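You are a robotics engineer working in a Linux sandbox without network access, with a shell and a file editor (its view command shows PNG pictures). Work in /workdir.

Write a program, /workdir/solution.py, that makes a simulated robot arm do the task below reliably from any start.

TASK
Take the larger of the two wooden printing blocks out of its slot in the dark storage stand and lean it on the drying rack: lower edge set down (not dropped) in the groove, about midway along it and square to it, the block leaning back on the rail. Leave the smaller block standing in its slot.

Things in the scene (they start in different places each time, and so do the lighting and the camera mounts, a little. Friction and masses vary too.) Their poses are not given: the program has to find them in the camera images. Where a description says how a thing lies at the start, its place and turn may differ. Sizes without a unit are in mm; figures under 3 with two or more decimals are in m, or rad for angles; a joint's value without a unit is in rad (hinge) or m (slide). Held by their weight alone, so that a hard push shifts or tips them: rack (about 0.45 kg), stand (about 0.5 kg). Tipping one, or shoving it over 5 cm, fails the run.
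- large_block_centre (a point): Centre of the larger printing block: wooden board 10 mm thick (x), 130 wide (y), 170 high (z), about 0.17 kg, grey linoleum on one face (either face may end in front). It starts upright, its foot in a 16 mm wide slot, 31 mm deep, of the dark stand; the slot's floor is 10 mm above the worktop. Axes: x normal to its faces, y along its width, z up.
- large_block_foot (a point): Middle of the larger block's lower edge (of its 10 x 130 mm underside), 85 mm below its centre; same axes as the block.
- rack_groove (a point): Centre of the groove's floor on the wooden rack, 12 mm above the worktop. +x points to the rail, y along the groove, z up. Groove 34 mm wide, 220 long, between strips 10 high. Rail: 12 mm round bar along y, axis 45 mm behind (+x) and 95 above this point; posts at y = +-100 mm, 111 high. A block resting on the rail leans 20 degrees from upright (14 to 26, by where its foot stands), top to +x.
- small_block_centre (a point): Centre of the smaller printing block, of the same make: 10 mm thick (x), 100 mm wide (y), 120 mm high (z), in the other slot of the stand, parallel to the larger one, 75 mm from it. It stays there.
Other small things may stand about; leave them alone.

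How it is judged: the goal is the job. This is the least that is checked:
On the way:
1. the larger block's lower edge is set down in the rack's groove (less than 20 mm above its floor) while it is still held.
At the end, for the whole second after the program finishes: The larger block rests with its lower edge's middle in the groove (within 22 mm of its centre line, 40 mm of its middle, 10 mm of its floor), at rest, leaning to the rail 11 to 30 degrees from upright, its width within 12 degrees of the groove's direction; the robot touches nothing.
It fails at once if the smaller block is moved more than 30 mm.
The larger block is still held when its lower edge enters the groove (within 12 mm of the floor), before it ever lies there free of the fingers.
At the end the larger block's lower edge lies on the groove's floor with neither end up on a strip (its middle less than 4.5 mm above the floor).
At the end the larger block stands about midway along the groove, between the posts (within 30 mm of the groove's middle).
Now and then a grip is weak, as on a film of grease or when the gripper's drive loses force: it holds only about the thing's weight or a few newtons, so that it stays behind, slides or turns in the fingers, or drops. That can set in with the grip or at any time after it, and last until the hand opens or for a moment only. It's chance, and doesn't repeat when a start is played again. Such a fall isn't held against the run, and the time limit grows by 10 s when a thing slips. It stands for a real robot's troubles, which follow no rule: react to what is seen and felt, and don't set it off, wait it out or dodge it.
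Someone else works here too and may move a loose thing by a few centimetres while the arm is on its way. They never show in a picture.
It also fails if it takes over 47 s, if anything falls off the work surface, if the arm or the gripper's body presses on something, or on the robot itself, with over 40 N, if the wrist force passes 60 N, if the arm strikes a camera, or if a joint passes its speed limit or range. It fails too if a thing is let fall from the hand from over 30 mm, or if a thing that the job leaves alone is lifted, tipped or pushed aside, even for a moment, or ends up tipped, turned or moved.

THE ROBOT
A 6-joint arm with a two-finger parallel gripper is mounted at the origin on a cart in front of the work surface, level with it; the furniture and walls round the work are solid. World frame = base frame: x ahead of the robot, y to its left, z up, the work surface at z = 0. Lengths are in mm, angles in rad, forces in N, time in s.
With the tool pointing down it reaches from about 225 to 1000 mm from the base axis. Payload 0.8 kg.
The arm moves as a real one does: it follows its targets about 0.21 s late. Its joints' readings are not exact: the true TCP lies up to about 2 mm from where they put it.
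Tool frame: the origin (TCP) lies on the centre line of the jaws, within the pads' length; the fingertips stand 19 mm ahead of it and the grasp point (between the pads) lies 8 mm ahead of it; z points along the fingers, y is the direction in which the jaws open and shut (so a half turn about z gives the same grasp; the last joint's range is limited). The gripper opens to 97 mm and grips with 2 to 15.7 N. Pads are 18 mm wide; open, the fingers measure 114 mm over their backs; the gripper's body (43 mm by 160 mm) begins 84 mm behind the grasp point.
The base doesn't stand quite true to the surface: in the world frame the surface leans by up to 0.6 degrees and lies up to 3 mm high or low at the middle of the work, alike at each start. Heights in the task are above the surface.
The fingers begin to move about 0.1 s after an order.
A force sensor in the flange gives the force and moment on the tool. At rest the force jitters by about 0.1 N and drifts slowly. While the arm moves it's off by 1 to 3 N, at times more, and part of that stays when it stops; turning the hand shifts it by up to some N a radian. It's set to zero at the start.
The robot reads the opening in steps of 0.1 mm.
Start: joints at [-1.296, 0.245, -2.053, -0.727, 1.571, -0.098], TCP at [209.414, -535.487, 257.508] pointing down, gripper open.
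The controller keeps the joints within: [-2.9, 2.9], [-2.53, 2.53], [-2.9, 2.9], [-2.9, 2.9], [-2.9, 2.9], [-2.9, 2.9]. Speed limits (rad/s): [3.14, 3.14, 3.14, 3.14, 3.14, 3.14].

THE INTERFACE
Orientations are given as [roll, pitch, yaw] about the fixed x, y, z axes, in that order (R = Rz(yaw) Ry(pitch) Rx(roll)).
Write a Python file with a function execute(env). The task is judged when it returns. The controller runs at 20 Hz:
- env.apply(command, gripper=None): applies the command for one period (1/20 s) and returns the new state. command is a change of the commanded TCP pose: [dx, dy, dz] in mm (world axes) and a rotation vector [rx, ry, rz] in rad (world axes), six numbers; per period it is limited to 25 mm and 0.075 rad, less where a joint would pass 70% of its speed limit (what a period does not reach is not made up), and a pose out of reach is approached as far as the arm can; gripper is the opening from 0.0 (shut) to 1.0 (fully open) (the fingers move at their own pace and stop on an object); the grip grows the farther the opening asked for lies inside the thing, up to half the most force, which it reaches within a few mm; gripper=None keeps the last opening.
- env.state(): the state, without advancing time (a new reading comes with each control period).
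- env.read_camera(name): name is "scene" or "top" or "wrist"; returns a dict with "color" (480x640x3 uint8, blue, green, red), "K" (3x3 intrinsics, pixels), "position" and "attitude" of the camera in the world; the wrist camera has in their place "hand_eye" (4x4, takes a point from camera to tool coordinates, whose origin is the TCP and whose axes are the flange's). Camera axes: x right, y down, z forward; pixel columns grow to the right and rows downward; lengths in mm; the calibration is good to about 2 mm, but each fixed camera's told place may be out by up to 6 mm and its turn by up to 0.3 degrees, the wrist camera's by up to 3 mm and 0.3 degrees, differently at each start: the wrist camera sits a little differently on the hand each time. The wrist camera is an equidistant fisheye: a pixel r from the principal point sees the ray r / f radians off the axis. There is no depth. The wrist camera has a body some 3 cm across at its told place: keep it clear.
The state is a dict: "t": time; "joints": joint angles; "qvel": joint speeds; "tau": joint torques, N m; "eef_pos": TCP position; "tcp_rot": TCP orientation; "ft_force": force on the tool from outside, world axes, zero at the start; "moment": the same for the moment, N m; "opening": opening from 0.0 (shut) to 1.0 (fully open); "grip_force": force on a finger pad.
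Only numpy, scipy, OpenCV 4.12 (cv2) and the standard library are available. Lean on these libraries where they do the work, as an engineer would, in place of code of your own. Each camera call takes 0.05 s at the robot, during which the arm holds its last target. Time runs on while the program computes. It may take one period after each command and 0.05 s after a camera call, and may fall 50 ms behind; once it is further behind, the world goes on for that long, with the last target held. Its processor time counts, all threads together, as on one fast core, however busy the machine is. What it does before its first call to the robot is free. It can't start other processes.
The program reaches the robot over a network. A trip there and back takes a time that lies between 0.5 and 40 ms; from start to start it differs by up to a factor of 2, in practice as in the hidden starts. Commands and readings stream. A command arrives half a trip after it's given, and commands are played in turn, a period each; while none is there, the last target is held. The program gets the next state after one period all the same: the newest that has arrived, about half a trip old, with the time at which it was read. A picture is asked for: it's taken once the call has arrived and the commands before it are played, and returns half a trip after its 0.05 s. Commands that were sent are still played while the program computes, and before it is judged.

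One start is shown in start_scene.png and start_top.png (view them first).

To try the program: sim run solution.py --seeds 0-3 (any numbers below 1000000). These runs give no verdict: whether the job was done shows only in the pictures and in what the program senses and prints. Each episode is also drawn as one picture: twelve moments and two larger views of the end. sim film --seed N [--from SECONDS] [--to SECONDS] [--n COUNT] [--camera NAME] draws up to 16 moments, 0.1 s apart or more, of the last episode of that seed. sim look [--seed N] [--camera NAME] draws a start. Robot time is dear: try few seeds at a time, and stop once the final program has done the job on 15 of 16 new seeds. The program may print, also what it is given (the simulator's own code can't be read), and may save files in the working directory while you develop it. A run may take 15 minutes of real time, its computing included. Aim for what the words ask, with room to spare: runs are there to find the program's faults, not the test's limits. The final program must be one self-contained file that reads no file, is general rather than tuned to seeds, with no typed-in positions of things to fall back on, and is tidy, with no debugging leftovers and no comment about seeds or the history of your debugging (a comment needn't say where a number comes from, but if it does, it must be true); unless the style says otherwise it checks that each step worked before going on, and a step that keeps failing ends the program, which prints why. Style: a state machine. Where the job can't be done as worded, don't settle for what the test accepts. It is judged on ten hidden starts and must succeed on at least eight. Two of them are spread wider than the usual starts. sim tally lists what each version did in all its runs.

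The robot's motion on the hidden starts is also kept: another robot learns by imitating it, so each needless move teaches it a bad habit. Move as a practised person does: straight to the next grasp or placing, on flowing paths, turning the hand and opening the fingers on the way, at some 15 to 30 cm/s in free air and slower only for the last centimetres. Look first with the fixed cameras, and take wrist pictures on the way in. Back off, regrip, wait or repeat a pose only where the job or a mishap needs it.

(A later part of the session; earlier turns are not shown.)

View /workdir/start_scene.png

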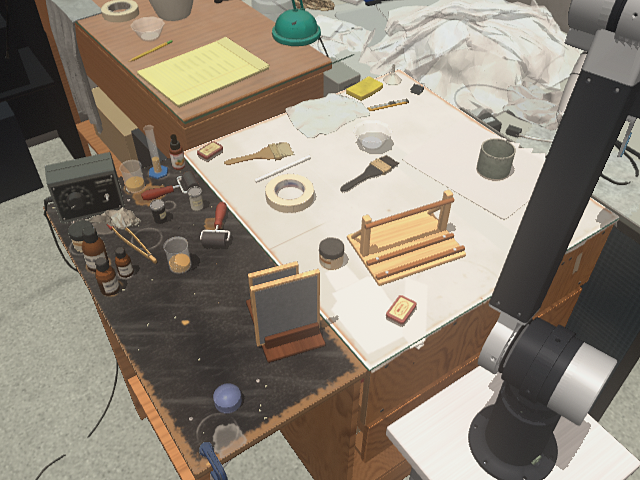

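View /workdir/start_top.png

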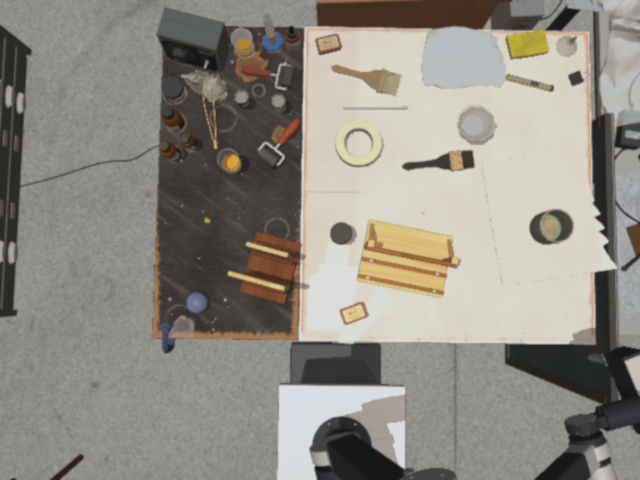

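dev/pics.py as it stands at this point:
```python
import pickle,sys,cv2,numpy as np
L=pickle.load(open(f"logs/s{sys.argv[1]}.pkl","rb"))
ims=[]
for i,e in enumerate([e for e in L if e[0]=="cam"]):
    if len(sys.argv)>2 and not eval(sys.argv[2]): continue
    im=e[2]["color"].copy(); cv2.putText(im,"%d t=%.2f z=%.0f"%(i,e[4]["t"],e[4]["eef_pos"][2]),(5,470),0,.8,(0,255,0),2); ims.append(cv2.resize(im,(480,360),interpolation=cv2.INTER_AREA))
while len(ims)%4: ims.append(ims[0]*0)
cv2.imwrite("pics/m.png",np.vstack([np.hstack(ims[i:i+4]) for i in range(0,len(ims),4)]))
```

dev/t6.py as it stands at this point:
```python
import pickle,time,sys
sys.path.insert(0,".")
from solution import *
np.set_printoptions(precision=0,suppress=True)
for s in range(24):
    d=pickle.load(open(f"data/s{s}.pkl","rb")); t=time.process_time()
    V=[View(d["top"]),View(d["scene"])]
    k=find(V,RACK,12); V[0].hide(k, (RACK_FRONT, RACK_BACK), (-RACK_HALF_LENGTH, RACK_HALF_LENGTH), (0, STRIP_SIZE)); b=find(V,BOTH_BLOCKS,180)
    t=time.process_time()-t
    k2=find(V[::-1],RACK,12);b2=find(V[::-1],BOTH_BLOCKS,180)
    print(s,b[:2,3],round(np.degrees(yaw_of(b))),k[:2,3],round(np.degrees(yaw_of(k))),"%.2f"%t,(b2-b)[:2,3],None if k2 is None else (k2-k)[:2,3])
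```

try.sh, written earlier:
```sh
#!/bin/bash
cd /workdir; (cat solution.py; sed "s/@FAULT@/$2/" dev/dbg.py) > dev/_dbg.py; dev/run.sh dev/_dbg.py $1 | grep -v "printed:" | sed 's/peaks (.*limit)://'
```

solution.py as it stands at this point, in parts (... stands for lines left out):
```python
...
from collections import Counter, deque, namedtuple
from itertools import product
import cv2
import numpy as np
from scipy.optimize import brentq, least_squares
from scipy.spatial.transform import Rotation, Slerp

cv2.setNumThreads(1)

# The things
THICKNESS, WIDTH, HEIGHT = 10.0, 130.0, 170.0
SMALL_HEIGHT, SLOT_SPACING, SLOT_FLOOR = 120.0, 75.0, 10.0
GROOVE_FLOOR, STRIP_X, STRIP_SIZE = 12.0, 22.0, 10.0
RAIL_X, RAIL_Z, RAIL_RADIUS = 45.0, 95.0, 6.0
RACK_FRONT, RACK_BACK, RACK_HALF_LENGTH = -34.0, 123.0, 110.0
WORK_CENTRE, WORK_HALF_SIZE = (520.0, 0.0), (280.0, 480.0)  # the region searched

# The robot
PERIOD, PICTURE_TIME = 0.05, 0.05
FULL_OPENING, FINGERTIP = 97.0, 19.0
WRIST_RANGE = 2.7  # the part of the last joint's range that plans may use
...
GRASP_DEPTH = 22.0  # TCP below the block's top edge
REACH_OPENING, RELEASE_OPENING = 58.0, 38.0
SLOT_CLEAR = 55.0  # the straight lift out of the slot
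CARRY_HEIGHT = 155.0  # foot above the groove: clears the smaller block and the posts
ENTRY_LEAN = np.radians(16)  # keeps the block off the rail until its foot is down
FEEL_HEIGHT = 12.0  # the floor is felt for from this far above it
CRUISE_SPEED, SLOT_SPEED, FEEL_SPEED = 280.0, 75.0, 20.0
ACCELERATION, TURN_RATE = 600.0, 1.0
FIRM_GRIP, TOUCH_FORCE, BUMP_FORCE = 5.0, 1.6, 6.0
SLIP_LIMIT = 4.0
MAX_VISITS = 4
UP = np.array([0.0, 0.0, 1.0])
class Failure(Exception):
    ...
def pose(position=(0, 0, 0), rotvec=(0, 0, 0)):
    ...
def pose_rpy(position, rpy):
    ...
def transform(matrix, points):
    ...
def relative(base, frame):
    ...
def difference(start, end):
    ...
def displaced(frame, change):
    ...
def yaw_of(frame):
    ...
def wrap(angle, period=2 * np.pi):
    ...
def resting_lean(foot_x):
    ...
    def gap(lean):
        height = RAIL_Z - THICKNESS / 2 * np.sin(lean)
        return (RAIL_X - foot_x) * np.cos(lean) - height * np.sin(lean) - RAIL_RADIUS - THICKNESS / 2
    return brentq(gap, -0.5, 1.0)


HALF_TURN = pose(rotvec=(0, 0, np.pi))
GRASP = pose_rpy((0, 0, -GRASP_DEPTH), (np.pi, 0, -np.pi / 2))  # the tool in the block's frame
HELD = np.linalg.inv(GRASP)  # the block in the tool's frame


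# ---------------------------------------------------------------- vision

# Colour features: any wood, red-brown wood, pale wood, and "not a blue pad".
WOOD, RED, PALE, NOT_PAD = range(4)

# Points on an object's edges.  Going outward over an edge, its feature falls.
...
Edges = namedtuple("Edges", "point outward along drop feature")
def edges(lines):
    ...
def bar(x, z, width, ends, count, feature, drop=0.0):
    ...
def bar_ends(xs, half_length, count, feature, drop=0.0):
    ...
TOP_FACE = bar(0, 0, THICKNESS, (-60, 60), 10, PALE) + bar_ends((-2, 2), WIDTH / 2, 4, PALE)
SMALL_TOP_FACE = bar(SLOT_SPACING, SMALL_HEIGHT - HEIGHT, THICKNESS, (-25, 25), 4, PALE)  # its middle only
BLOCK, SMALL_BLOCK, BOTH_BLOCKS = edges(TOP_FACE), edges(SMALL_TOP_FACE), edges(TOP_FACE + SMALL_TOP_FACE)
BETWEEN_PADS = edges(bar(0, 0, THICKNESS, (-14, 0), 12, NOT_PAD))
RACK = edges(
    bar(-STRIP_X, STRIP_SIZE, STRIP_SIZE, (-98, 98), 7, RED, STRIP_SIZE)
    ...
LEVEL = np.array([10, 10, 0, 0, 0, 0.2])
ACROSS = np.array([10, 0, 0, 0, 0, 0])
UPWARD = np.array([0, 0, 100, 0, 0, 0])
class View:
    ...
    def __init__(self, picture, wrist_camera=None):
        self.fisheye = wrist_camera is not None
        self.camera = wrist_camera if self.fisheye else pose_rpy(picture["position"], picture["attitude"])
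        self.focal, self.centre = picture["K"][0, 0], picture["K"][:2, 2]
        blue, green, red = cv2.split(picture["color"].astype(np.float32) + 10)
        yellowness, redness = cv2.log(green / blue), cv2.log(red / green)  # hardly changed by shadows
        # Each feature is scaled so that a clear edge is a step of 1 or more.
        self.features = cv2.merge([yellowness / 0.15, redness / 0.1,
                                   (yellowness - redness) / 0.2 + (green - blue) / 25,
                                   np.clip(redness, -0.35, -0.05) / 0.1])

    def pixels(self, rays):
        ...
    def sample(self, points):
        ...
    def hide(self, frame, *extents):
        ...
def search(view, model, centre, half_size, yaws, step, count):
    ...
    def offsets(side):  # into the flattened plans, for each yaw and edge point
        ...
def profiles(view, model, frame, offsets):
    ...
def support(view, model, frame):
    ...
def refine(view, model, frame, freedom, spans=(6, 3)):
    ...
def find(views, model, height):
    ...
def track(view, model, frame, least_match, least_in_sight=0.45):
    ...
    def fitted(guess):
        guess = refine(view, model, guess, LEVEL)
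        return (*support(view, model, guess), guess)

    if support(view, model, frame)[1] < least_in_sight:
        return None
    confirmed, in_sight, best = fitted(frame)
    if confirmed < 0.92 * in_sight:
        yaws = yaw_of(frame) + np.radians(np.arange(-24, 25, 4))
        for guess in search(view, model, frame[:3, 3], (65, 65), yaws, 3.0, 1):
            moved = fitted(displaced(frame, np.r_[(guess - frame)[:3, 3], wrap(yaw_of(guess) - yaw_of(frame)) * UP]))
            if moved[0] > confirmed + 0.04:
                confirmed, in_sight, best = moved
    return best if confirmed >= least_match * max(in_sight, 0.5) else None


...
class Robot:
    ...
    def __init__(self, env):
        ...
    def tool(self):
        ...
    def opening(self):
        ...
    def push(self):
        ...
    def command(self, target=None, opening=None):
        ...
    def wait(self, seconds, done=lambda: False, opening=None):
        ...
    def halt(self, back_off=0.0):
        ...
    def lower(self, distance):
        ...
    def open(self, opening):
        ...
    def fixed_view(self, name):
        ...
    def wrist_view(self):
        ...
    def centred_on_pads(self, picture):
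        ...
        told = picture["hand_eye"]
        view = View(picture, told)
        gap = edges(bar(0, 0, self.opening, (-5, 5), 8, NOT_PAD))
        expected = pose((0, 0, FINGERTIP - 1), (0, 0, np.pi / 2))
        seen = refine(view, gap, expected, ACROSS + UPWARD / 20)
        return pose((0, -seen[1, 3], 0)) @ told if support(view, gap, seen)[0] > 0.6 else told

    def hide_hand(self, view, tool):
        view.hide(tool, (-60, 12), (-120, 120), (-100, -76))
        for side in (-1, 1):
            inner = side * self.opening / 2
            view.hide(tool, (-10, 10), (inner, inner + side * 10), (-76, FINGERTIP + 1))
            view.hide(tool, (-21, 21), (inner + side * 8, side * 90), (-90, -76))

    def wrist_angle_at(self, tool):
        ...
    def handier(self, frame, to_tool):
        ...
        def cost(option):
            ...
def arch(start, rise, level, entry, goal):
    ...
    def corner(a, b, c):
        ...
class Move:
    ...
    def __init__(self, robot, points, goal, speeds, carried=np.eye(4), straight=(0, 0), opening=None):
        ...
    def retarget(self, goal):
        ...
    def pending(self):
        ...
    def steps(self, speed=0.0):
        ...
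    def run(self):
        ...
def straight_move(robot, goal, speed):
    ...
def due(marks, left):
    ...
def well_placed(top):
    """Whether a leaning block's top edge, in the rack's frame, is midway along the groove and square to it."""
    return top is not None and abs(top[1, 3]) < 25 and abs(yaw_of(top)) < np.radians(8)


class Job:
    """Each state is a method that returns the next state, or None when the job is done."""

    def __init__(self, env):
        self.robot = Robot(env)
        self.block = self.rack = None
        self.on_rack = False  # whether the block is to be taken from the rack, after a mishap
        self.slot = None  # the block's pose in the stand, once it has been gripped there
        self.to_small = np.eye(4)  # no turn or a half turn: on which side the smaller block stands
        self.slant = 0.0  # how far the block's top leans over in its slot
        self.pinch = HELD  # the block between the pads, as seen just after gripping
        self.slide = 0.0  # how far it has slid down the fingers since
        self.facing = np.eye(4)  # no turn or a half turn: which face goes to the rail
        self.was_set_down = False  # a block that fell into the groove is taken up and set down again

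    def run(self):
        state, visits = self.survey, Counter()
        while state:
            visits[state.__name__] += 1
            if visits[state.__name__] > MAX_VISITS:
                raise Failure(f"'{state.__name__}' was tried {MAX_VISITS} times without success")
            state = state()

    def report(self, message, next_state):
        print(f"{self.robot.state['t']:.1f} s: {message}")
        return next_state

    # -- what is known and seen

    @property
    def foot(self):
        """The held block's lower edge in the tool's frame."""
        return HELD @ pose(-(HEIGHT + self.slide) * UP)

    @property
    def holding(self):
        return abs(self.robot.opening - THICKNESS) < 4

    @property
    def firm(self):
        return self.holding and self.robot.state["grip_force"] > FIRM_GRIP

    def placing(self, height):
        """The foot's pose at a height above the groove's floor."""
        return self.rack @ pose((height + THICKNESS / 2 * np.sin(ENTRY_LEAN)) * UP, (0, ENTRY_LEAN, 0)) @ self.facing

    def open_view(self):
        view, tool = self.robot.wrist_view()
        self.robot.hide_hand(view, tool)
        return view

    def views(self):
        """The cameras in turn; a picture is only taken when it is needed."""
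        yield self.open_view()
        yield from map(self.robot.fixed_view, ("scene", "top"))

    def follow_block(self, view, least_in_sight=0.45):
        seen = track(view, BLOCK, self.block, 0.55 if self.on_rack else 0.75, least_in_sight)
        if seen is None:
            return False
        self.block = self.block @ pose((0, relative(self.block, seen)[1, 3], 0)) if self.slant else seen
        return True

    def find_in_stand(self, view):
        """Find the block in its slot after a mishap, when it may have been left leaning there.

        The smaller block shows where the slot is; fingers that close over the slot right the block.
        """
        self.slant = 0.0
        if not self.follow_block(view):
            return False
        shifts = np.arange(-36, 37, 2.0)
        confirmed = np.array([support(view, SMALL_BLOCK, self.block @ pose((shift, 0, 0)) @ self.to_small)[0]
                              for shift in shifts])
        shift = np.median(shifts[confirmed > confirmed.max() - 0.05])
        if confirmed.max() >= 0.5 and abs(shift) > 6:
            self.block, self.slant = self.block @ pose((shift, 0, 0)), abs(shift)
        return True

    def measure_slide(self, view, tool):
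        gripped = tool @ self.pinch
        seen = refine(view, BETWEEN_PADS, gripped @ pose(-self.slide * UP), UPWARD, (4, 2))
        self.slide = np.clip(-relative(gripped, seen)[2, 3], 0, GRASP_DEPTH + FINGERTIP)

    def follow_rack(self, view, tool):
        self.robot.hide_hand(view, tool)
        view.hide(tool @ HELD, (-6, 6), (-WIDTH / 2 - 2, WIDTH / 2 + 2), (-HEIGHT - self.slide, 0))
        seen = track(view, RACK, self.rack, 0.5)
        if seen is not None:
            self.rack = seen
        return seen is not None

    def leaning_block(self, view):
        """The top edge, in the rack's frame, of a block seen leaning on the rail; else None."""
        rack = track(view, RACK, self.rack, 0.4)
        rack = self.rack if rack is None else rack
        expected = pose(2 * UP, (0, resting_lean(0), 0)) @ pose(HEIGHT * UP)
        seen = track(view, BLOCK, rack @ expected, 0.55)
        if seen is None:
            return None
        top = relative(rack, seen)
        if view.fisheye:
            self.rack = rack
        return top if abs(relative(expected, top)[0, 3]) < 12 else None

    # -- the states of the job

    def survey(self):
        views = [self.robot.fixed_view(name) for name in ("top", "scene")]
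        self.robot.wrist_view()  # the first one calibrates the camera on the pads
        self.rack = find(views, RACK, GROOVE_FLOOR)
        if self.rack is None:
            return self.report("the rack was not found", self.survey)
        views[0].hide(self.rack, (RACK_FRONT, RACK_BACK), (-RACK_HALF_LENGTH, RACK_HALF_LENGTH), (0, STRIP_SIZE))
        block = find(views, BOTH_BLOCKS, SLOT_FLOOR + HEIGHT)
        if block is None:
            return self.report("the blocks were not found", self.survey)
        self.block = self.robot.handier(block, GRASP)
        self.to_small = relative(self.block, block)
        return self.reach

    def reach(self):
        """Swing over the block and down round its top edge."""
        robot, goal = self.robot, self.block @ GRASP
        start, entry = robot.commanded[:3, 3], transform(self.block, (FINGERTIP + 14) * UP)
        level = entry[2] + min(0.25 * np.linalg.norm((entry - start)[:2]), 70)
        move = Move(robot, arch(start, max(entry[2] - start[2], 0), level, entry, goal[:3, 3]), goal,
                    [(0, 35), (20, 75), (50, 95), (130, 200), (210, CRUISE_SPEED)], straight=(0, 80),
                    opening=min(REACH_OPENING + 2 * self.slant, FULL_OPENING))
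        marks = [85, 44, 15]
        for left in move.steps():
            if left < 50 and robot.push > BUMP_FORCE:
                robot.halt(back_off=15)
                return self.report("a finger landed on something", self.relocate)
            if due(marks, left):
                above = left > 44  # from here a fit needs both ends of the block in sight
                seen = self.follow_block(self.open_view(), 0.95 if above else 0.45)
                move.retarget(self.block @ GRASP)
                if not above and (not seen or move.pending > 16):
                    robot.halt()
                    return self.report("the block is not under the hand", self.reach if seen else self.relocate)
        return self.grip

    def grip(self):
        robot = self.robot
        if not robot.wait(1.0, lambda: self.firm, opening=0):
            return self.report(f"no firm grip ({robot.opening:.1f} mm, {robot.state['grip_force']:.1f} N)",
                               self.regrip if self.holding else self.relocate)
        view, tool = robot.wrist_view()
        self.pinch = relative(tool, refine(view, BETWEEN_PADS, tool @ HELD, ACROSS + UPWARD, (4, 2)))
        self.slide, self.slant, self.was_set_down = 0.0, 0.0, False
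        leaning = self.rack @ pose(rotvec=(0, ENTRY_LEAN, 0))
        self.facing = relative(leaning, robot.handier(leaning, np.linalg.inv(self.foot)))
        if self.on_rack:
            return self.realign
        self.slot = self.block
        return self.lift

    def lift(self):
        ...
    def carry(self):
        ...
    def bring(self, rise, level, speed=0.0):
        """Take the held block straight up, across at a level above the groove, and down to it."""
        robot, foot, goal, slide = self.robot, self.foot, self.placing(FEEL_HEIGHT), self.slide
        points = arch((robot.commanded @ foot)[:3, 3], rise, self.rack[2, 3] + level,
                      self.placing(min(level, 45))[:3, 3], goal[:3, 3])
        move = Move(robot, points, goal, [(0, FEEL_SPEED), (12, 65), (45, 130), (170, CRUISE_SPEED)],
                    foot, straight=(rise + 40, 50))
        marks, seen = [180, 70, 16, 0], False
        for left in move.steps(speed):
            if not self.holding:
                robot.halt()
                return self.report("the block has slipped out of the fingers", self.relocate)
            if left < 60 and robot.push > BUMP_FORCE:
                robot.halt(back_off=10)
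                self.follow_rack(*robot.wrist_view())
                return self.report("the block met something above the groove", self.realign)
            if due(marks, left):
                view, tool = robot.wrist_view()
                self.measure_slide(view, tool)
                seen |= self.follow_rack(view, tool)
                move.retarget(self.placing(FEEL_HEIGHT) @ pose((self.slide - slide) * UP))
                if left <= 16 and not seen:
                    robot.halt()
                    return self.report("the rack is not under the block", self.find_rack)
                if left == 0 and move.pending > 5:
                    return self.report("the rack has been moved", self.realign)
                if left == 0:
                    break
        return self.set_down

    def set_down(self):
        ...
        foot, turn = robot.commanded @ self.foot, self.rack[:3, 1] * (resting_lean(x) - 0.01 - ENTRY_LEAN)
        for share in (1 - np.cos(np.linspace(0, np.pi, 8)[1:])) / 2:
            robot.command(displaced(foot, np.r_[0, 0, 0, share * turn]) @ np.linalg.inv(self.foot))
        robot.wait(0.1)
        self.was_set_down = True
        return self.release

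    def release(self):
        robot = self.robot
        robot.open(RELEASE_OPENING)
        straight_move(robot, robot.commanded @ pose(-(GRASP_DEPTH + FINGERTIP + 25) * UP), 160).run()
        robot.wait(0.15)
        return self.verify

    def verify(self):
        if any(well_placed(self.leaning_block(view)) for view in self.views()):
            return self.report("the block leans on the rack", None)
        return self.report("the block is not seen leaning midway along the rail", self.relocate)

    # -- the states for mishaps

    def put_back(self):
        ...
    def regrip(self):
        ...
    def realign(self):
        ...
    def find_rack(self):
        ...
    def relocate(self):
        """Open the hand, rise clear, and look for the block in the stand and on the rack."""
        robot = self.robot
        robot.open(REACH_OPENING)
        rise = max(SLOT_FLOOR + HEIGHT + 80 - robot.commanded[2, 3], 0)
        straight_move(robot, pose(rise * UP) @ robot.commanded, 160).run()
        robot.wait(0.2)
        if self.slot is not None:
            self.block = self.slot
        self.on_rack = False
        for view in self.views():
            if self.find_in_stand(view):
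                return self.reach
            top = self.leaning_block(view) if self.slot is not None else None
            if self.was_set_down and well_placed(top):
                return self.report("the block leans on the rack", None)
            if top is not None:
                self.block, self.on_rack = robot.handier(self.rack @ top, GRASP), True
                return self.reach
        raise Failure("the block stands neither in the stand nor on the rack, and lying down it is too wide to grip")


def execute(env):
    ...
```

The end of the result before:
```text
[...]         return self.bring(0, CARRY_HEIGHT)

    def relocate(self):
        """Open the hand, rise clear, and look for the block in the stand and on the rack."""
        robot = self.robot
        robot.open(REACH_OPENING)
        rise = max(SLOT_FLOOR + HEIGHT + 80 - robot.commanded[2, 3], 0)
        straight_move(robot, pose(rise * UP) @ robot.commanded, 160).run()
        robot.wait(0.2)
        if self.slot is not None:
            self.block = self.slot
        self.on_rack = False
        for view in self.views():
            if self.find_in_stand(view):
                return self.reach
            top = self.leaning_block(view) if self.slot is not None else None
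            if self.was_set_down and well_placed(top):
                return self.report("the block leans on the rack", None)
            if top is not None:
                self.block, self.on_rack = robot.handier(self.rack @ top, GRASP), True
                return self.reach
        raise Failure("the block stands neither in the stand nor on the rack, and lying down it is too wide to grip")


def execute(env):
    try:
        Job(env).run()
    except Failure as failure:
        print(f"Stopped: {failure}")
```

```bash
cd /workdir; cat > dev/t10.py <<'E'
import pickle,sys,copy
sys.path.insert(0,".")
from solution import *
exp=pose(2 * UP, (0, resting_lean(0), 0)) @ pose(HEIGHT * UP)
def test(view,rack0):
    rack=track(view,RACK,rack0,.4); rack=rack0 if rack is None else rack
    seen=track(view,BLOCK,rack@exp,.55)
    ok=seen is not None and abs(relative(exp,relative(rack,seen))[0,3])<12
    f=seen if ok else rack@exp
    c0,s0=support(view,RACK,rack); view.hide(f,(-5,5),(-60,60),(-HEIGHT,0)); c1,s1=support(view,RACK,rack)
    return "%s hid %.2f conf %.2f"%("SEEN" if ok else "----",s0-s1,(c0-c1)/max(s0-s1,1e-3))
for seed in range(24):
    L=pickle.load(open(f"logs/s{seed}.pkl","rb")); C=[e for e in L if e[0]=="cam"]
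    V=[View(C[0][2]),View(C[1][2])]; rack=find(V,RACK,12)
    out=["absent: top "+test(V[0],rack),"scene "+test(V[1],rack)]
    class En:
        def state(s): return s.st
        def read_camera(s,n): s.st=s.e[4]; return s.e[2]
    en=En(); en.st=C[2][3]; J=Job(en); en.e=C[2]; J.robot.wrist_view()
    last=max(i for i,e in enumerate(C) if e[1]=="wrist")
    for e in C[last:]:
        en.e=e; J.robot.state=e[3]
        out.append(e[1]+" "+test(J.open_view() if e[1]=="wrist" else View(e[2]),rack))
    print(seed,*out,sep=" | ")
E
python3 dev/t10.py
```

```text
0 | absent: top ---- hid 0.26 conf 0.99 | scene ---- hid 0.36 conf 0.79 | wrist ---- hid 0.16 conf 0.63 | scene SEEN hid 0.36 conf -0.08
1 | absent: top ---- hid 0.24 conf 1.00 | scene ---- hid 0.30 conf 0.88 | wrist SEEN hid 0.17 conf 0.87
2 | absent: top ---- hid 0.26 conf 1.00 | scene ---- hid 0.34 conf 0.87 | wrist SEEN hid 0.17 conf -0.02
3 | absent: top ---- hid 0.26 conf 1.00 | scene ---- hid 0.31 conf 0.71 | wrist SEEN hid 0.17 conf 0.86
4 | absent: top ---- hid 0.26 conf 1.00 | scene ---- hid 0.34 conf 0.70 | wrist SEEN hid 0.17 conf 0.50 | scene SEEN hid 0.35 conf -0.02
5 | absent: top ---- hid 0.24 conf 1.00 | scene ---- hid 0.31 conf 0.69 | wrist ---- hid 0.20 conf 0.51 | scene ---- hid 0.31 conf 0.71 | top ---- hid 0.24 conf 0.24
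6 | absent: top ---- hid 0.26 conf 0.99 | scene ---- hid 0.34 conf 0.72 | wrist SEEN hid 0.16 conf 0.90 | scene SEEN hid 0.34 conf -0.03
7 | absent: top ---- hid 0.26 conf 1.00 | scene ---- hid 0.34 conf 0.97 | wrist SEEN hid 0.14 conf 0.86 | scene SEEN hid 0.34 conf -0.04
8 | absent: top ---- hid 0.26 conf 1.00 | scene ---- hid 0.35 conf 0.81 | wrist SEEN hid 0.15 conf 0.87 | scene SEEN hid 0.34 conf -0.03
9 | absent: top ---- hid 0.26 conf 0.92 | scene ---- hid 0.34 conf 0.89 | wrist SEEN hid 0.17 conf 0.34 | scene SEEN hid 0.35 conf 0.03
10 | absent: top ---- hid 0.28 conf 0.96 | scene ---- hid 0.36 conf 0.88 | wrist SEEN hid 0.19 conf 0.10
11 | absent: top ---- hid 0.26 conf 0.98 | scene ---- hid 0.34 conf 0.72 | wrist SEEN hid 0.17 conf 0.88
12 | absent: top ---- hid 0.26 conf 1.00 | scene ---- hid 0.31 conf 0.80 | wrist SEEN hid 0.26 conf 0.28
13 | absent: top ---- hid 0.24 conf 1.00 | scene ---- hid 0.31 conf 0.79 | wrist SEEN hid 0.20 conf 0.40
14 | absent: top ---- hid 0.26 conf 1.00 | scene ---- hid 0.30 conf 0.78 | wrist ---- hid 0.17 conf 0.86 | scene SEEN hid 0.36 conf 0.12
15 | absent: top ---- hid 0.26 conf 1.00 | scene ---- hid 0.34 conf 0.75 | wrist SEEN hid 0.30 conf 0.49
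16 | absent: top ---- hid 0.24 conf 1.00 | scene ---- hid 0.33 conf 0.93 | wrist SEEN hid 0.17 conf 0.86
17 | absent: top ---- hid 0.26 conf 0.65 | scene ---- hid 0.36 conf 0.89 | wrist SEEN hid 0.27 conf 0.13
18 | absent: top ---- hid 0.24 conf 1.00 | scene ---- hid 0.34 conf 0.91 | wrist SEEN hid 0.17 conf 0.24
19 | absent: top ---- hid 0.24 conf 0.99 | scene ---- hid 0.33 conf 0.97 | wrist ---- hid 0.17 conf 0.87 | scene SEEN hid 0.36 conf 0.11
20 | absent: top ---- hid 0.26 conf 1.00 | scene ---- hid 0.34 conf 0.89 | wrist SEEN hid 0.17 conf 0.85
21 | absent: top ---- hid 0.26 conf 0.97 | scene ---- hid 0.34 conf 0.68 | wrist SEEN hid 0.13 conf 0.84
22 | absent: top ---- hid 0.26 conf 1.00 | scene ---- hid 0.34 conf 0.77 | wrist SEEN hid 0.21 conf 0.40
23 | absent: top ---- hid 0.26 conf 1.00 | scene ---- hid 0.35 conf 0.90 | wrist SEEN hid 0.17 conf 0.87
```

```bash
cd /workdir; python3 - <<'E'
s=open("solution.py").read()
def rep(a,b):
    global s
    assert s.count(a)==1,a
    s=s.replace(a,b)
def between(a,b,new):
    global s
    i=s.index(a); j=s.index(b,i)
    s=s[:i]+new+s[j:]
rep('''HELD = np.linalg.inv(GRASP)  # the block in the tool's frame
''','''HELD = np.linalg.inv(GRASP)  # the block in the tool's frame
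LEANING = pose(rotvec=(0, resting_lean(0), 0)) @ pose((HEIGHT + 2) * UP)  # the placed block in the rack's frame
''')
between("    def leaning_block(","    # -- the states of the job",'''    def rack_in(self, view):
        """The rack's pose by this camera's calibration, or the known one if it is not seen."""
        seen = track(view, RACK, self.rack, 0.4)
        return self.rack if seen is None else seen

    def leaning_block(self, view):
        """The top edge, in the rack's frame, of a block seen leaning on the rail; else None."""
        rack = self.rack_in(view)
        seen = track(view, BLOCK, rack @ LEANING, 0.55)
        if seen is None or abs(relative(rack @ LEANING, seen)[0, 3]) > 12:
            return None
        if view.fisheye:
            self.rack = rack
        return relative(rack, seen)

    def groove_is_bare(self):
        """Whether the scene camera sees those edges of the rack that a leaning block would hide."""
        view = self.robot.fixed_view("scene")
        rack = self.rack_in(view)
        whole = np.array(support(view, RACK, rack))
        view.hide(rack @ LEANING, *BLOCK_EXTENTS)
        confirmed, hidden = whole - support(view, RACK, rack)
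        return confirmed > 0.6 * hidden

''')
rep("        if any(well_placed(self.leaning_block(view)) for view in self.views()):","        if not self.groove_is_bare() and any(well_placed(self.leaning_block(view)) for view in self.views()):")
rep('''        self.on_rack = False
        for view in self.views():''','''        self.on_rack, bare = False, self.groove_is_bare()
        for view in self.views():''')
rep("top = self.leaning_block(view) if self.slot is not None else None","top = None if bare else self.leaning_block(view)")
rep('"the block stands neither in the stand nor on the rack, and lying down it is too wide to grip"','"the block was found neither in its slot nor leaning in the groove, so it cannot be taken up"')
rep("SMALL_HEIGHT, SLOT_SPACING","BLOCK_EXTENTS = (-THICKNESS / 2, THICKNESS / 2), (-WIDTH / 2, WIDTH / 2), (-HEIGHT, 0)\nSMALL_HEIGHT, SLOT_SPACING")
rep("above = left > 44  # from here a fit needs both ends of the block in sight","above = left > 44  # seen from the side, the block's place is only sure with both its ends in sight")
rep('''                if left == 0 and move.pending > 5:
                    return self.report("the rack has been moved", self.realign)
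                if left == 0:
                    break
        return self.set_down''','''            if left == 0:
                break
        return self.set_down if move.pending < 5 else self.report("the groove is not under the foot", self.realign)''')
rep('''    def hide_hand(self, view, tool):
''','''    def hide_hand(self, view, tool):
        """Blank out the gripper's body, its fingers and their carriers."""
''')
rep('''    def follow_block(self, view, least_in_sight=0.45):
''','''    def follow_block(self, view, least_in_sight=0.45):
        """Update the block's pose from a view; False if it is not seen."""
''')
rep('''    def follow_rack(self, view, tool):
''','''    def follow_rack(self, view, tool):
        """Update the rack's pose from a wrist view past the held block; False if it is not seen."""
''')
rep('''    def measure_slide(self, view, tool):
''','''    def measure_slide(self, view, tool):
        """The top edge looks narrower between the pads as the block slides away from the camera."""
''')
rep('''    def survey(self):
''','''    def survey(self):
        """Find the rack and the blocks with the fixed cameras."""
''')
rep('''    def grip(self):
''','''    def grip(self):
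        """Close the fingers, and check that they hold the block's thickness firmly."""
''')
rep('''    def release(self):
''','''    def release(self):
        """Let go, and draw the fingers off along the block."""
''')
rep('''    def verify(self):
''','''    def verify(self):
        """Check that the block has stayed where it was put."""
''')
open("solution.py","w").write(s)
E
awk 'length>120' solution.py; sim run solution.py --seeds 100-107 | grep -v "printed:" | sed 's/peaks (.*limit)://'
```

```text
seed 100: ran (13.53 s, 0.31 s of it while the program computed)
   {'wrist_N': 11.39, 'joint_speed': 0.29}
    12.2 s: the block leans on the rack
seed 101: ran (11.94 s, 0.27 s of it while the program computed)
   {'wrist_N': 13.94, 'joint_speed': 0.4}
    10.6 s: the block leans on the rack
seed 102: ran (13.27 s, 0.38 s of it while the program computed)
   {'wrist_N': 12.93, 'joint_speed': 0.26}; upsets: ['rack was moved 26 mm at 8.4 s']
    12.0 s: the block leans on the rack
seed 103: ran (12.13 s, 0.33 s of it while the program computed)
   {'wrist_N': 12.95, 'joint_speed': 0.26}; upsets: ['rack was moved 18 mm at 6.8 s']
    10.8 s: the block leans on the rack
seed 104: ran (13.89 s, 0.44 s of it while the program computed)
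   {'wrist_N': 13.12, 'joint_speed': 0.32}
    12.6 s: the block leans on the rack
seed 105: ran (14.52 s, 0.42 s of it while the program computed)
   {'wrist_N': 14.67, 'joint_speed': 0.22}; upsets: ['rack was moved 29 mm at 9.6 s']
    13.2 s: the block leans on the rack
seed 106: ran (11.67 s, 0.31 s of it while the program computed)
   {'wrist_N': 1.09, 'joint_speed': 0.31}
    3.8 s: the block is not under the hand
    5.8 s: the block is not under the hand
    7.5 s: the block is not under the hand
    9.3 s: the block is not under the hand
    Stopped: 'reach' was tried 4 times without success
seed 107: ran (12.65 s, 0.29 s of it while the program computed)
   {'wrist_N': 13.86, 'joint_speed': 0.3}
    11.3 s: the block leans on the rack
seed 100 drawn, picture: /workdir/pics/film_71_100.png
seed 101 drawn, picture: /workdir/pics/film_71_101.png
seed 102 drawn, picture: /workdir/pics/film_71_102.png
seed 103 drawn, picture: /workdir/pics/film_71_103.png
seed 104 drawn, picture: /workdir/pics/film_71_104.png
seed 105 drawn, picture: /workdir/pics/film_71_105.png
seed 106 drawn, picture: /workdir/pics/film_71_106.png
seed 107 drawn, picture: /workdir/pics/film_71_107.png
8 run
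```

```bash
cd /workdir; dev/try.sh 106 v; python3 dev/pics.py 106 "i<12"
```

View /workdir/pics/m.png

```text
seed 106: ran (11.65 s, 0.29 s of it while the program computed)
   {'wrist_N': 1.1, 'joint_speed': 0.31}
      > survey 0.00
      > reach 0.22
       trk block w None slide 0.0
       trk block w [ 621.2 -157.   180. ] -15.3 [0.77 1.  ] slide 0.0
       trk block w None slide 0.0
    3.8 s: the block is not under the hand
      > relocate 3.81
       trk rack  f [466.4 177.8  12. ] -8.6 [0.84 1.  ] slide 0.0
       trk block w None slide 0.0
       trk block f [ 625.4 -156.4  180. ] -13.6 [0.94 1.  ] slide 0.0
      > reach 5.03
       trk block w None slide 0.0
       trk block w None slide 0.0
    5.8 s: the block is not under the hand
      > relocate 5.78
       trk rack  f [466.3 177.8  12. ] -8.5 [0.84 1.  ] slide 0.0
       trk block w None slide 0.0
       trk block f [ 625.  -156.8  180. ] -14.1 [0.92 1.  ] slide 0.0
      > reach 6.76
       trk block w None slide 0.0
       trk block w None slide 0.0
    7.5 s: the block is not under the hand
      > relocate 7.52
       trk rack  f [466.4 177.8  12. ] -8.6 [0.84 1.  ] slide 0.0
       trk block w None slide 0.0
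       trk block f [ 625.  -156.9  180. ] -13.8 [0.9 1. ] slide 0.0
      > reach 8.55
       trk block w None slide 0.0
       trk block w None slide 0.0
    9.3 s: the block is not under the hand
      > relocate 9.32
       trk rack  f [466.3 177.7  12. ] -8.5 [0.84 1.  ] slide 0.0
       trk block w None slide 0.0
       trk block f [ 624.8 -156.9  180. ] -14.2 [0.91 1.  ] slide 0.0
    Stopped: 'reach' was tried 4 times without success
seed 106 drawn, picture: /workdir/pics/film_72_106.png
1 run
```

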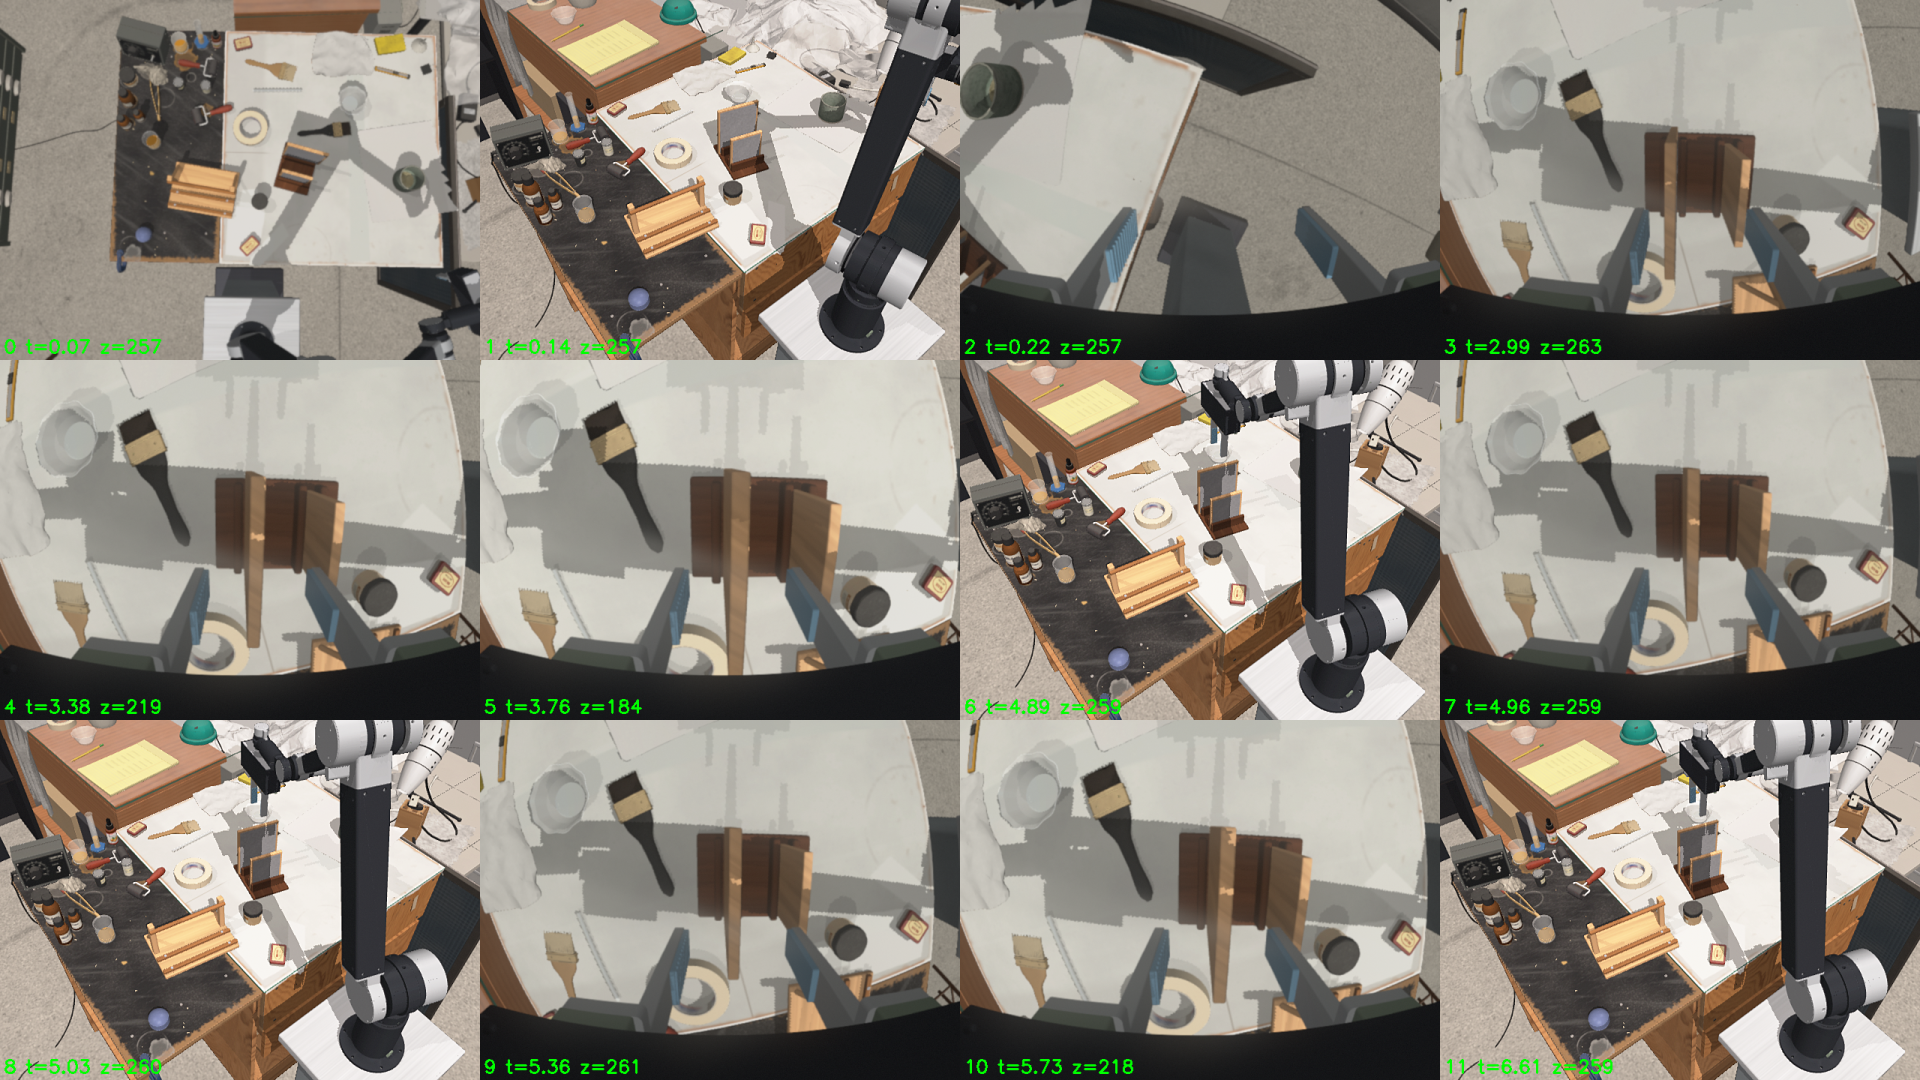

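```bash
cd /workdir; cat > dev/t11.py <<'E'
import pickle,sys,glob
sys.path.insert(0,".")
from solution import *
import solution as S
np.set_printoptions(precision=2,suppress=True,linewidth=200)
cases=[]
for seed in [1,3,5,6,7,8,9,10,11,12,13,14,15,16,17,18,19,20,21,22,23,4,106]:
    C=[e for e in pickle.load(open(f"logs/s{seed}.pkl","rb")) if e[0]=="cam"]
    class En:
        def state(s): return s.st
        def read_camera(s,n): s.st=s.e[4]; return s.e[2]
    en=En(); en.st=C[2][3]; R=Robot(en); en.e=C[2]; R.wrist_view()
    V=[View(C[0][2]),View(C[1][2])]; b0=find(V,BOTH_BLOCKS,180); W=[]
    for e in C[3:6]:
        en.e=e; R.state=e[3]; v,t=R.wrist_view(); R.hide_hand(v,t); W.append((e[2],v,t,R.opening))
    b=track(W[1][1],BLOCK,b0,.3)
    cases.append((seed,b0,b,W))
def feats(im,k):
    B,G,Rr=cv2.split(im.astype(np.float32)+10); v,u=cv2.log(G/B),cv2.log(Rr/G)
    return [(v-u)/.2+(G-B)/25,(v-.6*u)/.12+(G-B)/25,(v-.7*u)/.1+(G-B)/20,(v-u)/.12+(G-B)/15,(v-np.maximum(u-.2,0)*1.5)/.15+(G-B)/25, (v-.7*u)/.1+(G-B)/40][k]
deg={"plain":lambda i:i,"haze":lambda i:i*.6+45,"dark":lambda i:i*.55,"warm":lambda i:np.clip(i*np.array([.85,1,1.12]),0,255),"cool":lambda i:np.clip(i*np.array([1.12,1,.9]),0,255)}
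for k in range(6):
  for dn,df in deg.items():
    q=[];err=[];q106=[]
    for seed,b0,b,W in cases:
        for p,v,t,o in W:
            m=np.isnan(v.features[...,0]); f=feats(df(p["color"].astype(np.float32)),k); f[m]=np.nan; v.features[...,PALE]=f
            if support(v,BLOCK,b)[1]<.8: continue
            r=track(v,BLOCK,b0,0.); c,s=support(v,BLOCK,r); q.append(c/s); err.append(abs(relative(b,r)[:2,3]))
            if seed==106: q106.append(c/s)
    err=np.array(err); print(k,dn,"q pct",np.percentile(q,[0,5,25,50]),"106",np.array(q106),"across p90/max",np.percentile(err[:,0],[90,100]),"along",np.percentile(err[:,1],[90,100]))
E
python3 dev/t11.py
```

```text
0 plain q pct [0.56 0.81 0.9  0.96] 106 [0.56 0.77 0.66] across p90/max [0.7  1.51] along [ 1.78 13.41]
0 haze q pct [0.3  0.56 0.72 0.84] 106 [0.3  0.43 0.35] across p90/max [0.87 1.56] along [ 2.42 13.46]
0 dark q pct [0.36 0.64 0.79 0.89] 106 [0.36 0.54 0.44] across p90/max [0.74 1.53] along [ 2.34 13.44]
0 warm q pct [0.34 0.57 0.78 0.93] 106 [0.54 0.46 0.34] across p90/max [0.96 4.01] along [ 2.68 26.3 ]
0 cool q pct [0.7  0.85 0.93 0.96] 106 [0.7  0.92 0.92] across p90/max [0.93 1.77] along [ 2.34 13.41]
1 plain q pct [0.75 0.87 0.94 0.99] 106 [0.75 0.95 0.89] across p90/max [0.76 1.44] along [ 2.23 13.33]
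1 haze q pct [0.54 0.76 0.87 0.94] 106 [0.54 0.7  0.64] across p90/max [0.78 1.47] along [ 2.02 13.35]
1 dark q pct [0.69 0.84 0.92 0.97] 106 [0.69 0.89 0.83] across p90/max [0.82 1.69] along [ 2.27 13.4 ]
1 warm q pct [0.64 0.81 0.92 0.97] 106 [0.64 0.77 0.66] across p90/max [0.76 2.06] along [ 2.61 33.04]
1 cool q pct [0.79 0.85 0.94 0.98] 106 [0.82 0.98 0.92] across p90/max [0.9  1.78] along [ 2.18 13.36]
2 plain q pct [0.74 0.87 0.95 1.  ] 106 [0.74 0.95 0.9 ] across p90/max [0.96 1.67] along [ 2.54 13.36]
2 haze q pct [0.56 0.79 0.9  0.95] 106 [0.56 0.76 0.68] across p90/max [0.79 1.48] along [ 1.99 13.44]
2 dark q pct [0.69 0.84 0.93 0.98] 106 [0.69 0.92 0.84] across p90/max [0.82 1.68] along [ 1.99 13.43]
2 warm q pct [0.63 0.79 0.92 0.98] 106 [0.63 0.73 0.64] across p90/max [0.69 2.12] along [ 2.64 33.04]
2 cool q pct [0.81 0.86 0.95 0.99] 106 [0.83 0.98 0.94] across p90/max [0.95 1.77] along [ 2.64 13.37]
3 plain q pct [0.74 0.88 0.95 1.  ] 106 [0.74 0.92 0.86] across p90/max [0.65 1.74] along [ 2.62 32.89]
3 haze q pct [0.53 0.73 0.86 0.94] 106 [0.53 0.68 0.56] across p90/max [0.81 1.82] along [ 2.66 33.  ]
3 dark q pct [0.57 0.82 0.91 0.96] 106 [0.57 0.75 0.6 ] across p90/max [0.88 1.83] along [ 2.12 33.03]
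3 warm q pct [0.43 0.63 0.83 0.96] 106 [0.62 0.43 0.43] across p90/max [0.84 4.03] along [ 2.27 13.48]
3 cool q pct [0.77 0.86 0.95 0.99] 106 [0.77 0.95 0.93] across p90/max [0.93 1.77] along [ 2.   13.41]
4 plain q pct [0.84 0.86 0.95 1.  ] 106 [0.85 0.97 0.96] across p90/max [0.83 1.48] along [ 2.16 13.38]
4 haze q pct [0.72 0.83 0.91 0.94] 106 [0.72 0.87 0.82] across p90/max [0.77 1.42] along [ 2.22 13.28]
4 dark q pct [0.8  0.82 0.93 0.98] 106 [0.82 0.92 0.96] across p90/max [0.9  1.56] along [ 2.07 23.07]
4 warm q pct [0.32 0.67 0.86 0.95] 106 [0.32 0.51 0.37] across p90/max [0.83 1.76] along [ 2.61 13.56]
4 cool q pct [0.56 0.83 0.93 0.97] 106 [0.93 0.95 0.92] across p90/max [0.92 1.52] along [ 3.45 13.16]
5 plain q pct [0.7  0.85 0.93 0.97] 106 [0.7  0.93 0.85] across p90/max [0.95 1.69] along [ 2.11 13.4 ]
5 haze q pct [0.43 0.68 0.83 0.91] 106 [0.43 0.56 0.49] across p90/max [0.76 1.48] along [ 1.99 13.44]
5 dark q pct [0.61 0.81 0.9  0.96] 106 [0.61 0.8  0.71] across p90/max [0.85 1.69] along [ 2.61 13.54]
5 warm q pct [0.55 0.83 0.91 0.97] 106 [0.55 0.73 0.63] across p90/max [0.7  1.55] along [ 2.  13.5]
5 cool q pct [0.76 0.85 0.92 0.96] 106 [0.76 0.95 0.93] across p90/max [1.13 1.76] along [ 2.65 13.54]
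```

```bash
cd /workdir; python3 - <<'E'
s=open("solution.py").read()
def rep(a,b):
    global s
    assert s.count(a)==1,a
    s=s.replace(a,b)
rep("(yellowness - redness) / 0.2 + (green - blue) / 25","(yellowness - 0.6 * redness) / 0.12 + (green - blue) / 25")
rep('''                confirmed, in_sight, best = moved
''','''                confirmed, in_sight, best = moved
    if np.linalg.norm((best - frame)[:3, 3]) > 15:  # a move needs better evidence than staying put
        least_match += 0.1
''')
rep("track(view, BLOCK, self.block, 0.55 if self.on_rack else 0.75, least_in_sight)","track(view, BLOCK, self.block, 0.5 if self.on_rack else 0.6, least_in_sight)")
rep("seen = track(view, RACK, self.rack, 0.5)","seen = track(view, RACK, self.rack, 0.42)")
rep("rack @ LEANING, 0.55)","rack @ LEANING, 0.5)")
open("solution.py","w").write(s)
t=open("dev/t11.py").read()
t=t[:t.index("def feats")]+'''
ims=[]
for seed,b0,b,W in cases:
    cur=b0; out=[]
    for n,(p,v,t,o) in enumerate(W):
        r=track(v,BLOCK,cur,.6,.95 if n==0 else .45)
        if r is not None: cur=r
        out.append("None" if r is None else "%s %.2f"%(relative(b,r)[:2,3].round(1),support(v,BLOCK,r)[0]))
        r=track(v,BLOCK,b0,0)
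        if r is not None and abs(relative(b,r)[1,3])>6:
            im=p["color"].copy()
            for f,c in((b,(0,255,0)),(r,(255,0,0))):
                for u in v.pixels(transform(relative(v.camera,f),BLOCK.point)): cv2.circle(im,tuple(np.rint(u).astype(int).tolist()),1,c,-1)
            ims.append(im); out[-1]+=" *"
    print(seed,relative(b,b0)[:2,3].round(1),*out,sep=" | ")
cv2.imwrite("pics/m.png",np.hstack(ims[:3]))
'''
open("dev/t12.py","w").write(t)
E
python3 dev/t12.py; python3 dev/t6.py | cut -c1-70; python3 dev/t10.py | sed 's/hid 0...//g'
```

View /workdir/pics/m.png

```text
1 | [ 0.3 -8.2] | None | [-0. -0.] 1.00 | [ 0.6 -0.3] 1.00
3 | [ 0.4 -4.9] | [0. 0.] 0.99 | [0.1 0.2] 1.00 | [-0.2  0.5] 0.83
5 | [-1.   4.5] | [0.5 1. ] 0.99 | [0. 0.] 1.00 | [-0.1  0.2] 0.80
6 | [ 1.4 21.8] | [-0.1  0. ] 0.84 | [ 0. -0.] 0.87 | [0.4 0.4] 0.98
7 | [0.8 2.2] | [-0.2  0.2] 0.99 | [ 0.3 -0.1] 1.00 | [-0.5  0.6] 0.97
8 | [-1.7 -1.5] | [0.3 0.9] 1.00 | [ 0.  -1.2] 0.97 | [-0.3  0.9] 0.90
9 | [-4.3 -4.8] | None | [-0. -0.] 0.96 | [ 1.3 -0.3] 0.95
10 | [ 0.6 -5.4] | [-0.   0.6] 1.00 | [-0. -0.] 1.00 | [-0.1  0.3] 0.86
11 | [7.6 4.3] | [-1.  -3.4] 1.00 | [-0.8 -0. ] 0.94 | [-0.9 -1.5] 0.97
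12 | [0.2 6.2] | None | [0. 0.] 1.00 | [-0.1  0.3] 0.98
13 | [4.3 1.6] | None | [0. 0.] 1.00 | [1.6 0.7] 0.95
14 | [2.3 5.3] | None | [0. 0.] 1.00 | [-0.1  0.7] 0.94
15 | [ 2.2 -3.8] | [-0.2 -2.6] 1.00 | [-0.  0.] 1.00 | [0.1 0.4] 0.86
16 | [-0.5 -7.1] | [-0.   1.8] 0.85 | [ 0.  -0.1] 0.95 | [-0.2  0.4] 0.94
17 | [-6.1  4.1] | [ 0.1 -0.7] 0.94 | [-0.  0.] 1.00 | [-0.3  0.1] 0.98
18 | [-1.1 -5.9] | None | [-0. -0.] 1.00 | [ 0.9 -1.3] 0.91
19 | [-0.8 -9.8] | [-0.6 -2.2] 1.00 | [-0.  0.] 1.00 | [ 1.2 -0.5] 0.98
20 | [-0.1 -5.1] | [-0.5  1. ] 0.87 | [ 0.  -3.1] 0.82 | [-0.4  1.3] 1.00
21 | [2.6 8.8] | [0.3 0.8] 1.00 | [-0. -0.] 1.00 | [0.2 0.9] 0.84
22 | [ 1.9 -1.2] | None | [-0. -0.] 1.00 | [-0.1 -2.9] 0.86
23 | [-0.8  1.3] | [-0.1 -4.1] 0.96 | [ 0.1 -4. ] 1.00 | [-0.9 -4. ] 1.00
4 | [6.5 0.7] | [ -0.3 -13.7] 0.93 * | [-0.  -0.3] 0.99 | [-0.1 -0.9] 0.86
106 | [2.8 2. ] | [-1.3 -1.3] 0.75 | [-0.1  0.1] 0.95 | [-0.1 -0.4] 0.76
0 [473. 206.] -14 [ 437. -162.] 6 0.78 [-13.  -1.] None
1 [ 524. -240.] -156 [443. 233.] -2 0.75 [ 5. -4.] None
2 [552. 142.] 164 [ 509. -189.] -13 0.77 [-13.   9.] None
3 [ 490. -236.] 16 [495.  95.] -10 0.80 [4. 3.] None
4 [556. 159.] 149 [ 422. -140.] -10 0.75 [2. 1.] None
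5 [ 343. -242.] -1 [478. 228.] -13 0.74 [ 7. -4.] None
6 [609. 281.] 161 [ 433. -127.] -5 0.72 [5. 5.] None
7 [ 468. -111.] -20 [469. 216.] 9 0.81 [-10.   2.] None
8 [551. 134.] -10 [ 482. -146.] -4 0.69 [ 9. -1.] None
9 [ 617. -213.] 172 [513. 206.] 12 0.91 [-10.   1.] None
10 [489. 177.] 169 [ 465. -254.] 10 0.77 [-1.  2.] None
11 [575. 228.] 159 [ 357. -216.] -11 0.90 [-1.  3.] None
12 [ 506. -126.] 13 [446. 286.] -11 0.81 [ 2. -9.] None
13 [ 474. -176.] 16 [432. 239.] -14 0.73 [-5. -5.] None
14 [ 413. -161.] 21 [521. 313.] 6 0.67 [ 1. -1.] None
15 [444. 233.] 168 [ 431. -122.] -4 0.86 [-7. -3.] None
16 [ 347. -273.] -35 [391. 278.] 10 0.73 [ 1. 13.] None
17 [444. 208.] 3 [ 463. -209.] 3 0.78 [6. 4.] None
18 [ 550. -130.] -180 [399. 180.] 2 0.83 [-5. -6.] None
19 [ 512. -168.] 169 [440. 229.] 1 0.69 [-10.  -4.] None
20 [ 475. -168.] -12 [422. 182.] 14 0.67 [ 2. -1.] None
21 [585. 262.] -7 [440. -85.] -11 0.81 [ 1. -7.] None
22 [ 455. -126.] -164 [540. 280.] 9 0.53 [-10.   7.] None
23 [661. 194.] 180 [ 516. -112.] -8 0.64 [-6.  5.] None
0 | absent: top ----  conf 0.99 | scene ----  conf 0.79 | wrist ----  conf 0.63 | scene SEEN  conf -0.05
1 | absent: top ----  conf 1.00 | scene ----  conf 0.88 | wrist SEEN  conf 0.87
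2 | absent: top ----  conf 1.00 | scene ----  conf 0.87 | wrist SEEN  conf -0.02
3 | absent: top ----  conf 1.00 | scene ----  conf 0.71 | wrist SEEN  conf 0.86
4 | absent: top ----  conf 1.00 | scene ----  conf 0.70 | wrist ----  conf 0.30 | scene SEEN  conf 0.07
5 | absent: top ----  conf 1.00 | scene ----  conf 0.69 | wrist ----  conf 0.51 | scene ----  conf 0.71 | top ----  conf 0.24
6 | absent: top ----  conf 0.99 | scene ----  conf 0.72 | wrist ----  conf 0.84 | scene SEEN  conf 0.01
7 | absent: top ----  conf 1.00 | scene ----  conf 0.97 | wrist SEEN  conf 0.84 | scene SEEN  conf -0.00
8 | absent: top ----  conf 1.00 | scene ----  conf 0.81 | wrist SEEN  conf 0.85 | scene ----  conf -0.04
9 | absent: top ----  conf 0.92 | scene ----  conf 0.89 | wrist SEEN  conf 0.42 | scene SEEN  conf 0.12
10 | absent: top ----  conf 0.96 | scene ----  conf 0.88 | wrist SEEN  conf 0.10
11 | absent: top ----  conf 0.98 | scene ----  conf 0.72 | wrist ----  conf 0.88
12 | absent: top ----  conf 1.00 | scene ----  conf 0.80 | wrist SEEN  conf 0.28
13 | absent: top ----  conf 1.00 | scene ----  conf 0.79 | wrist SEEN  conf 0.40
14 | absent: top ----  conf 1.00 | scene ----  conf 0.78 | wrist ----  conf 0.86 | scene SEEN  conf 0.12
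15 | absent: top ----  conf 1.00 | scene ----  conf 0.75 | wrist SEEN  conf 0.49
16 | absent: top ----  conf 1.00 | scene ----  conf 0.93 | wrist SEEN  conf 0.86
17 | absent: top ----  conf 0.65 | scene ----  conf 0.89 | wrist SEEN  conf 0.13
18 | absent: top ----  conf 1.00 | scene ----  conf 0.91 | wrist SEEN  conf 0.24
19 | absent: top ----  conf 0.99 | scene ----  conf 0.97 | wrist SEEN  conf 0.91 | scene SEEN  conf 0.02
20 | absent: top ----  conf 1.00 | scene ----  conf 0.89 | wrist SEEN  conf 0.85
21 | absent: top ----  conf 0.97 | scene ----  conf 0.68 | wrist ----  conf 0.65
22 | absent: top ----  conf 1.00 | scene ----  conf 0.77 | wrist SEEN  conf 0.43
23 | absent: top ----  conf 1.00 | scene ----  conf 0.90 | wrist SEEN  conf 0.87
```

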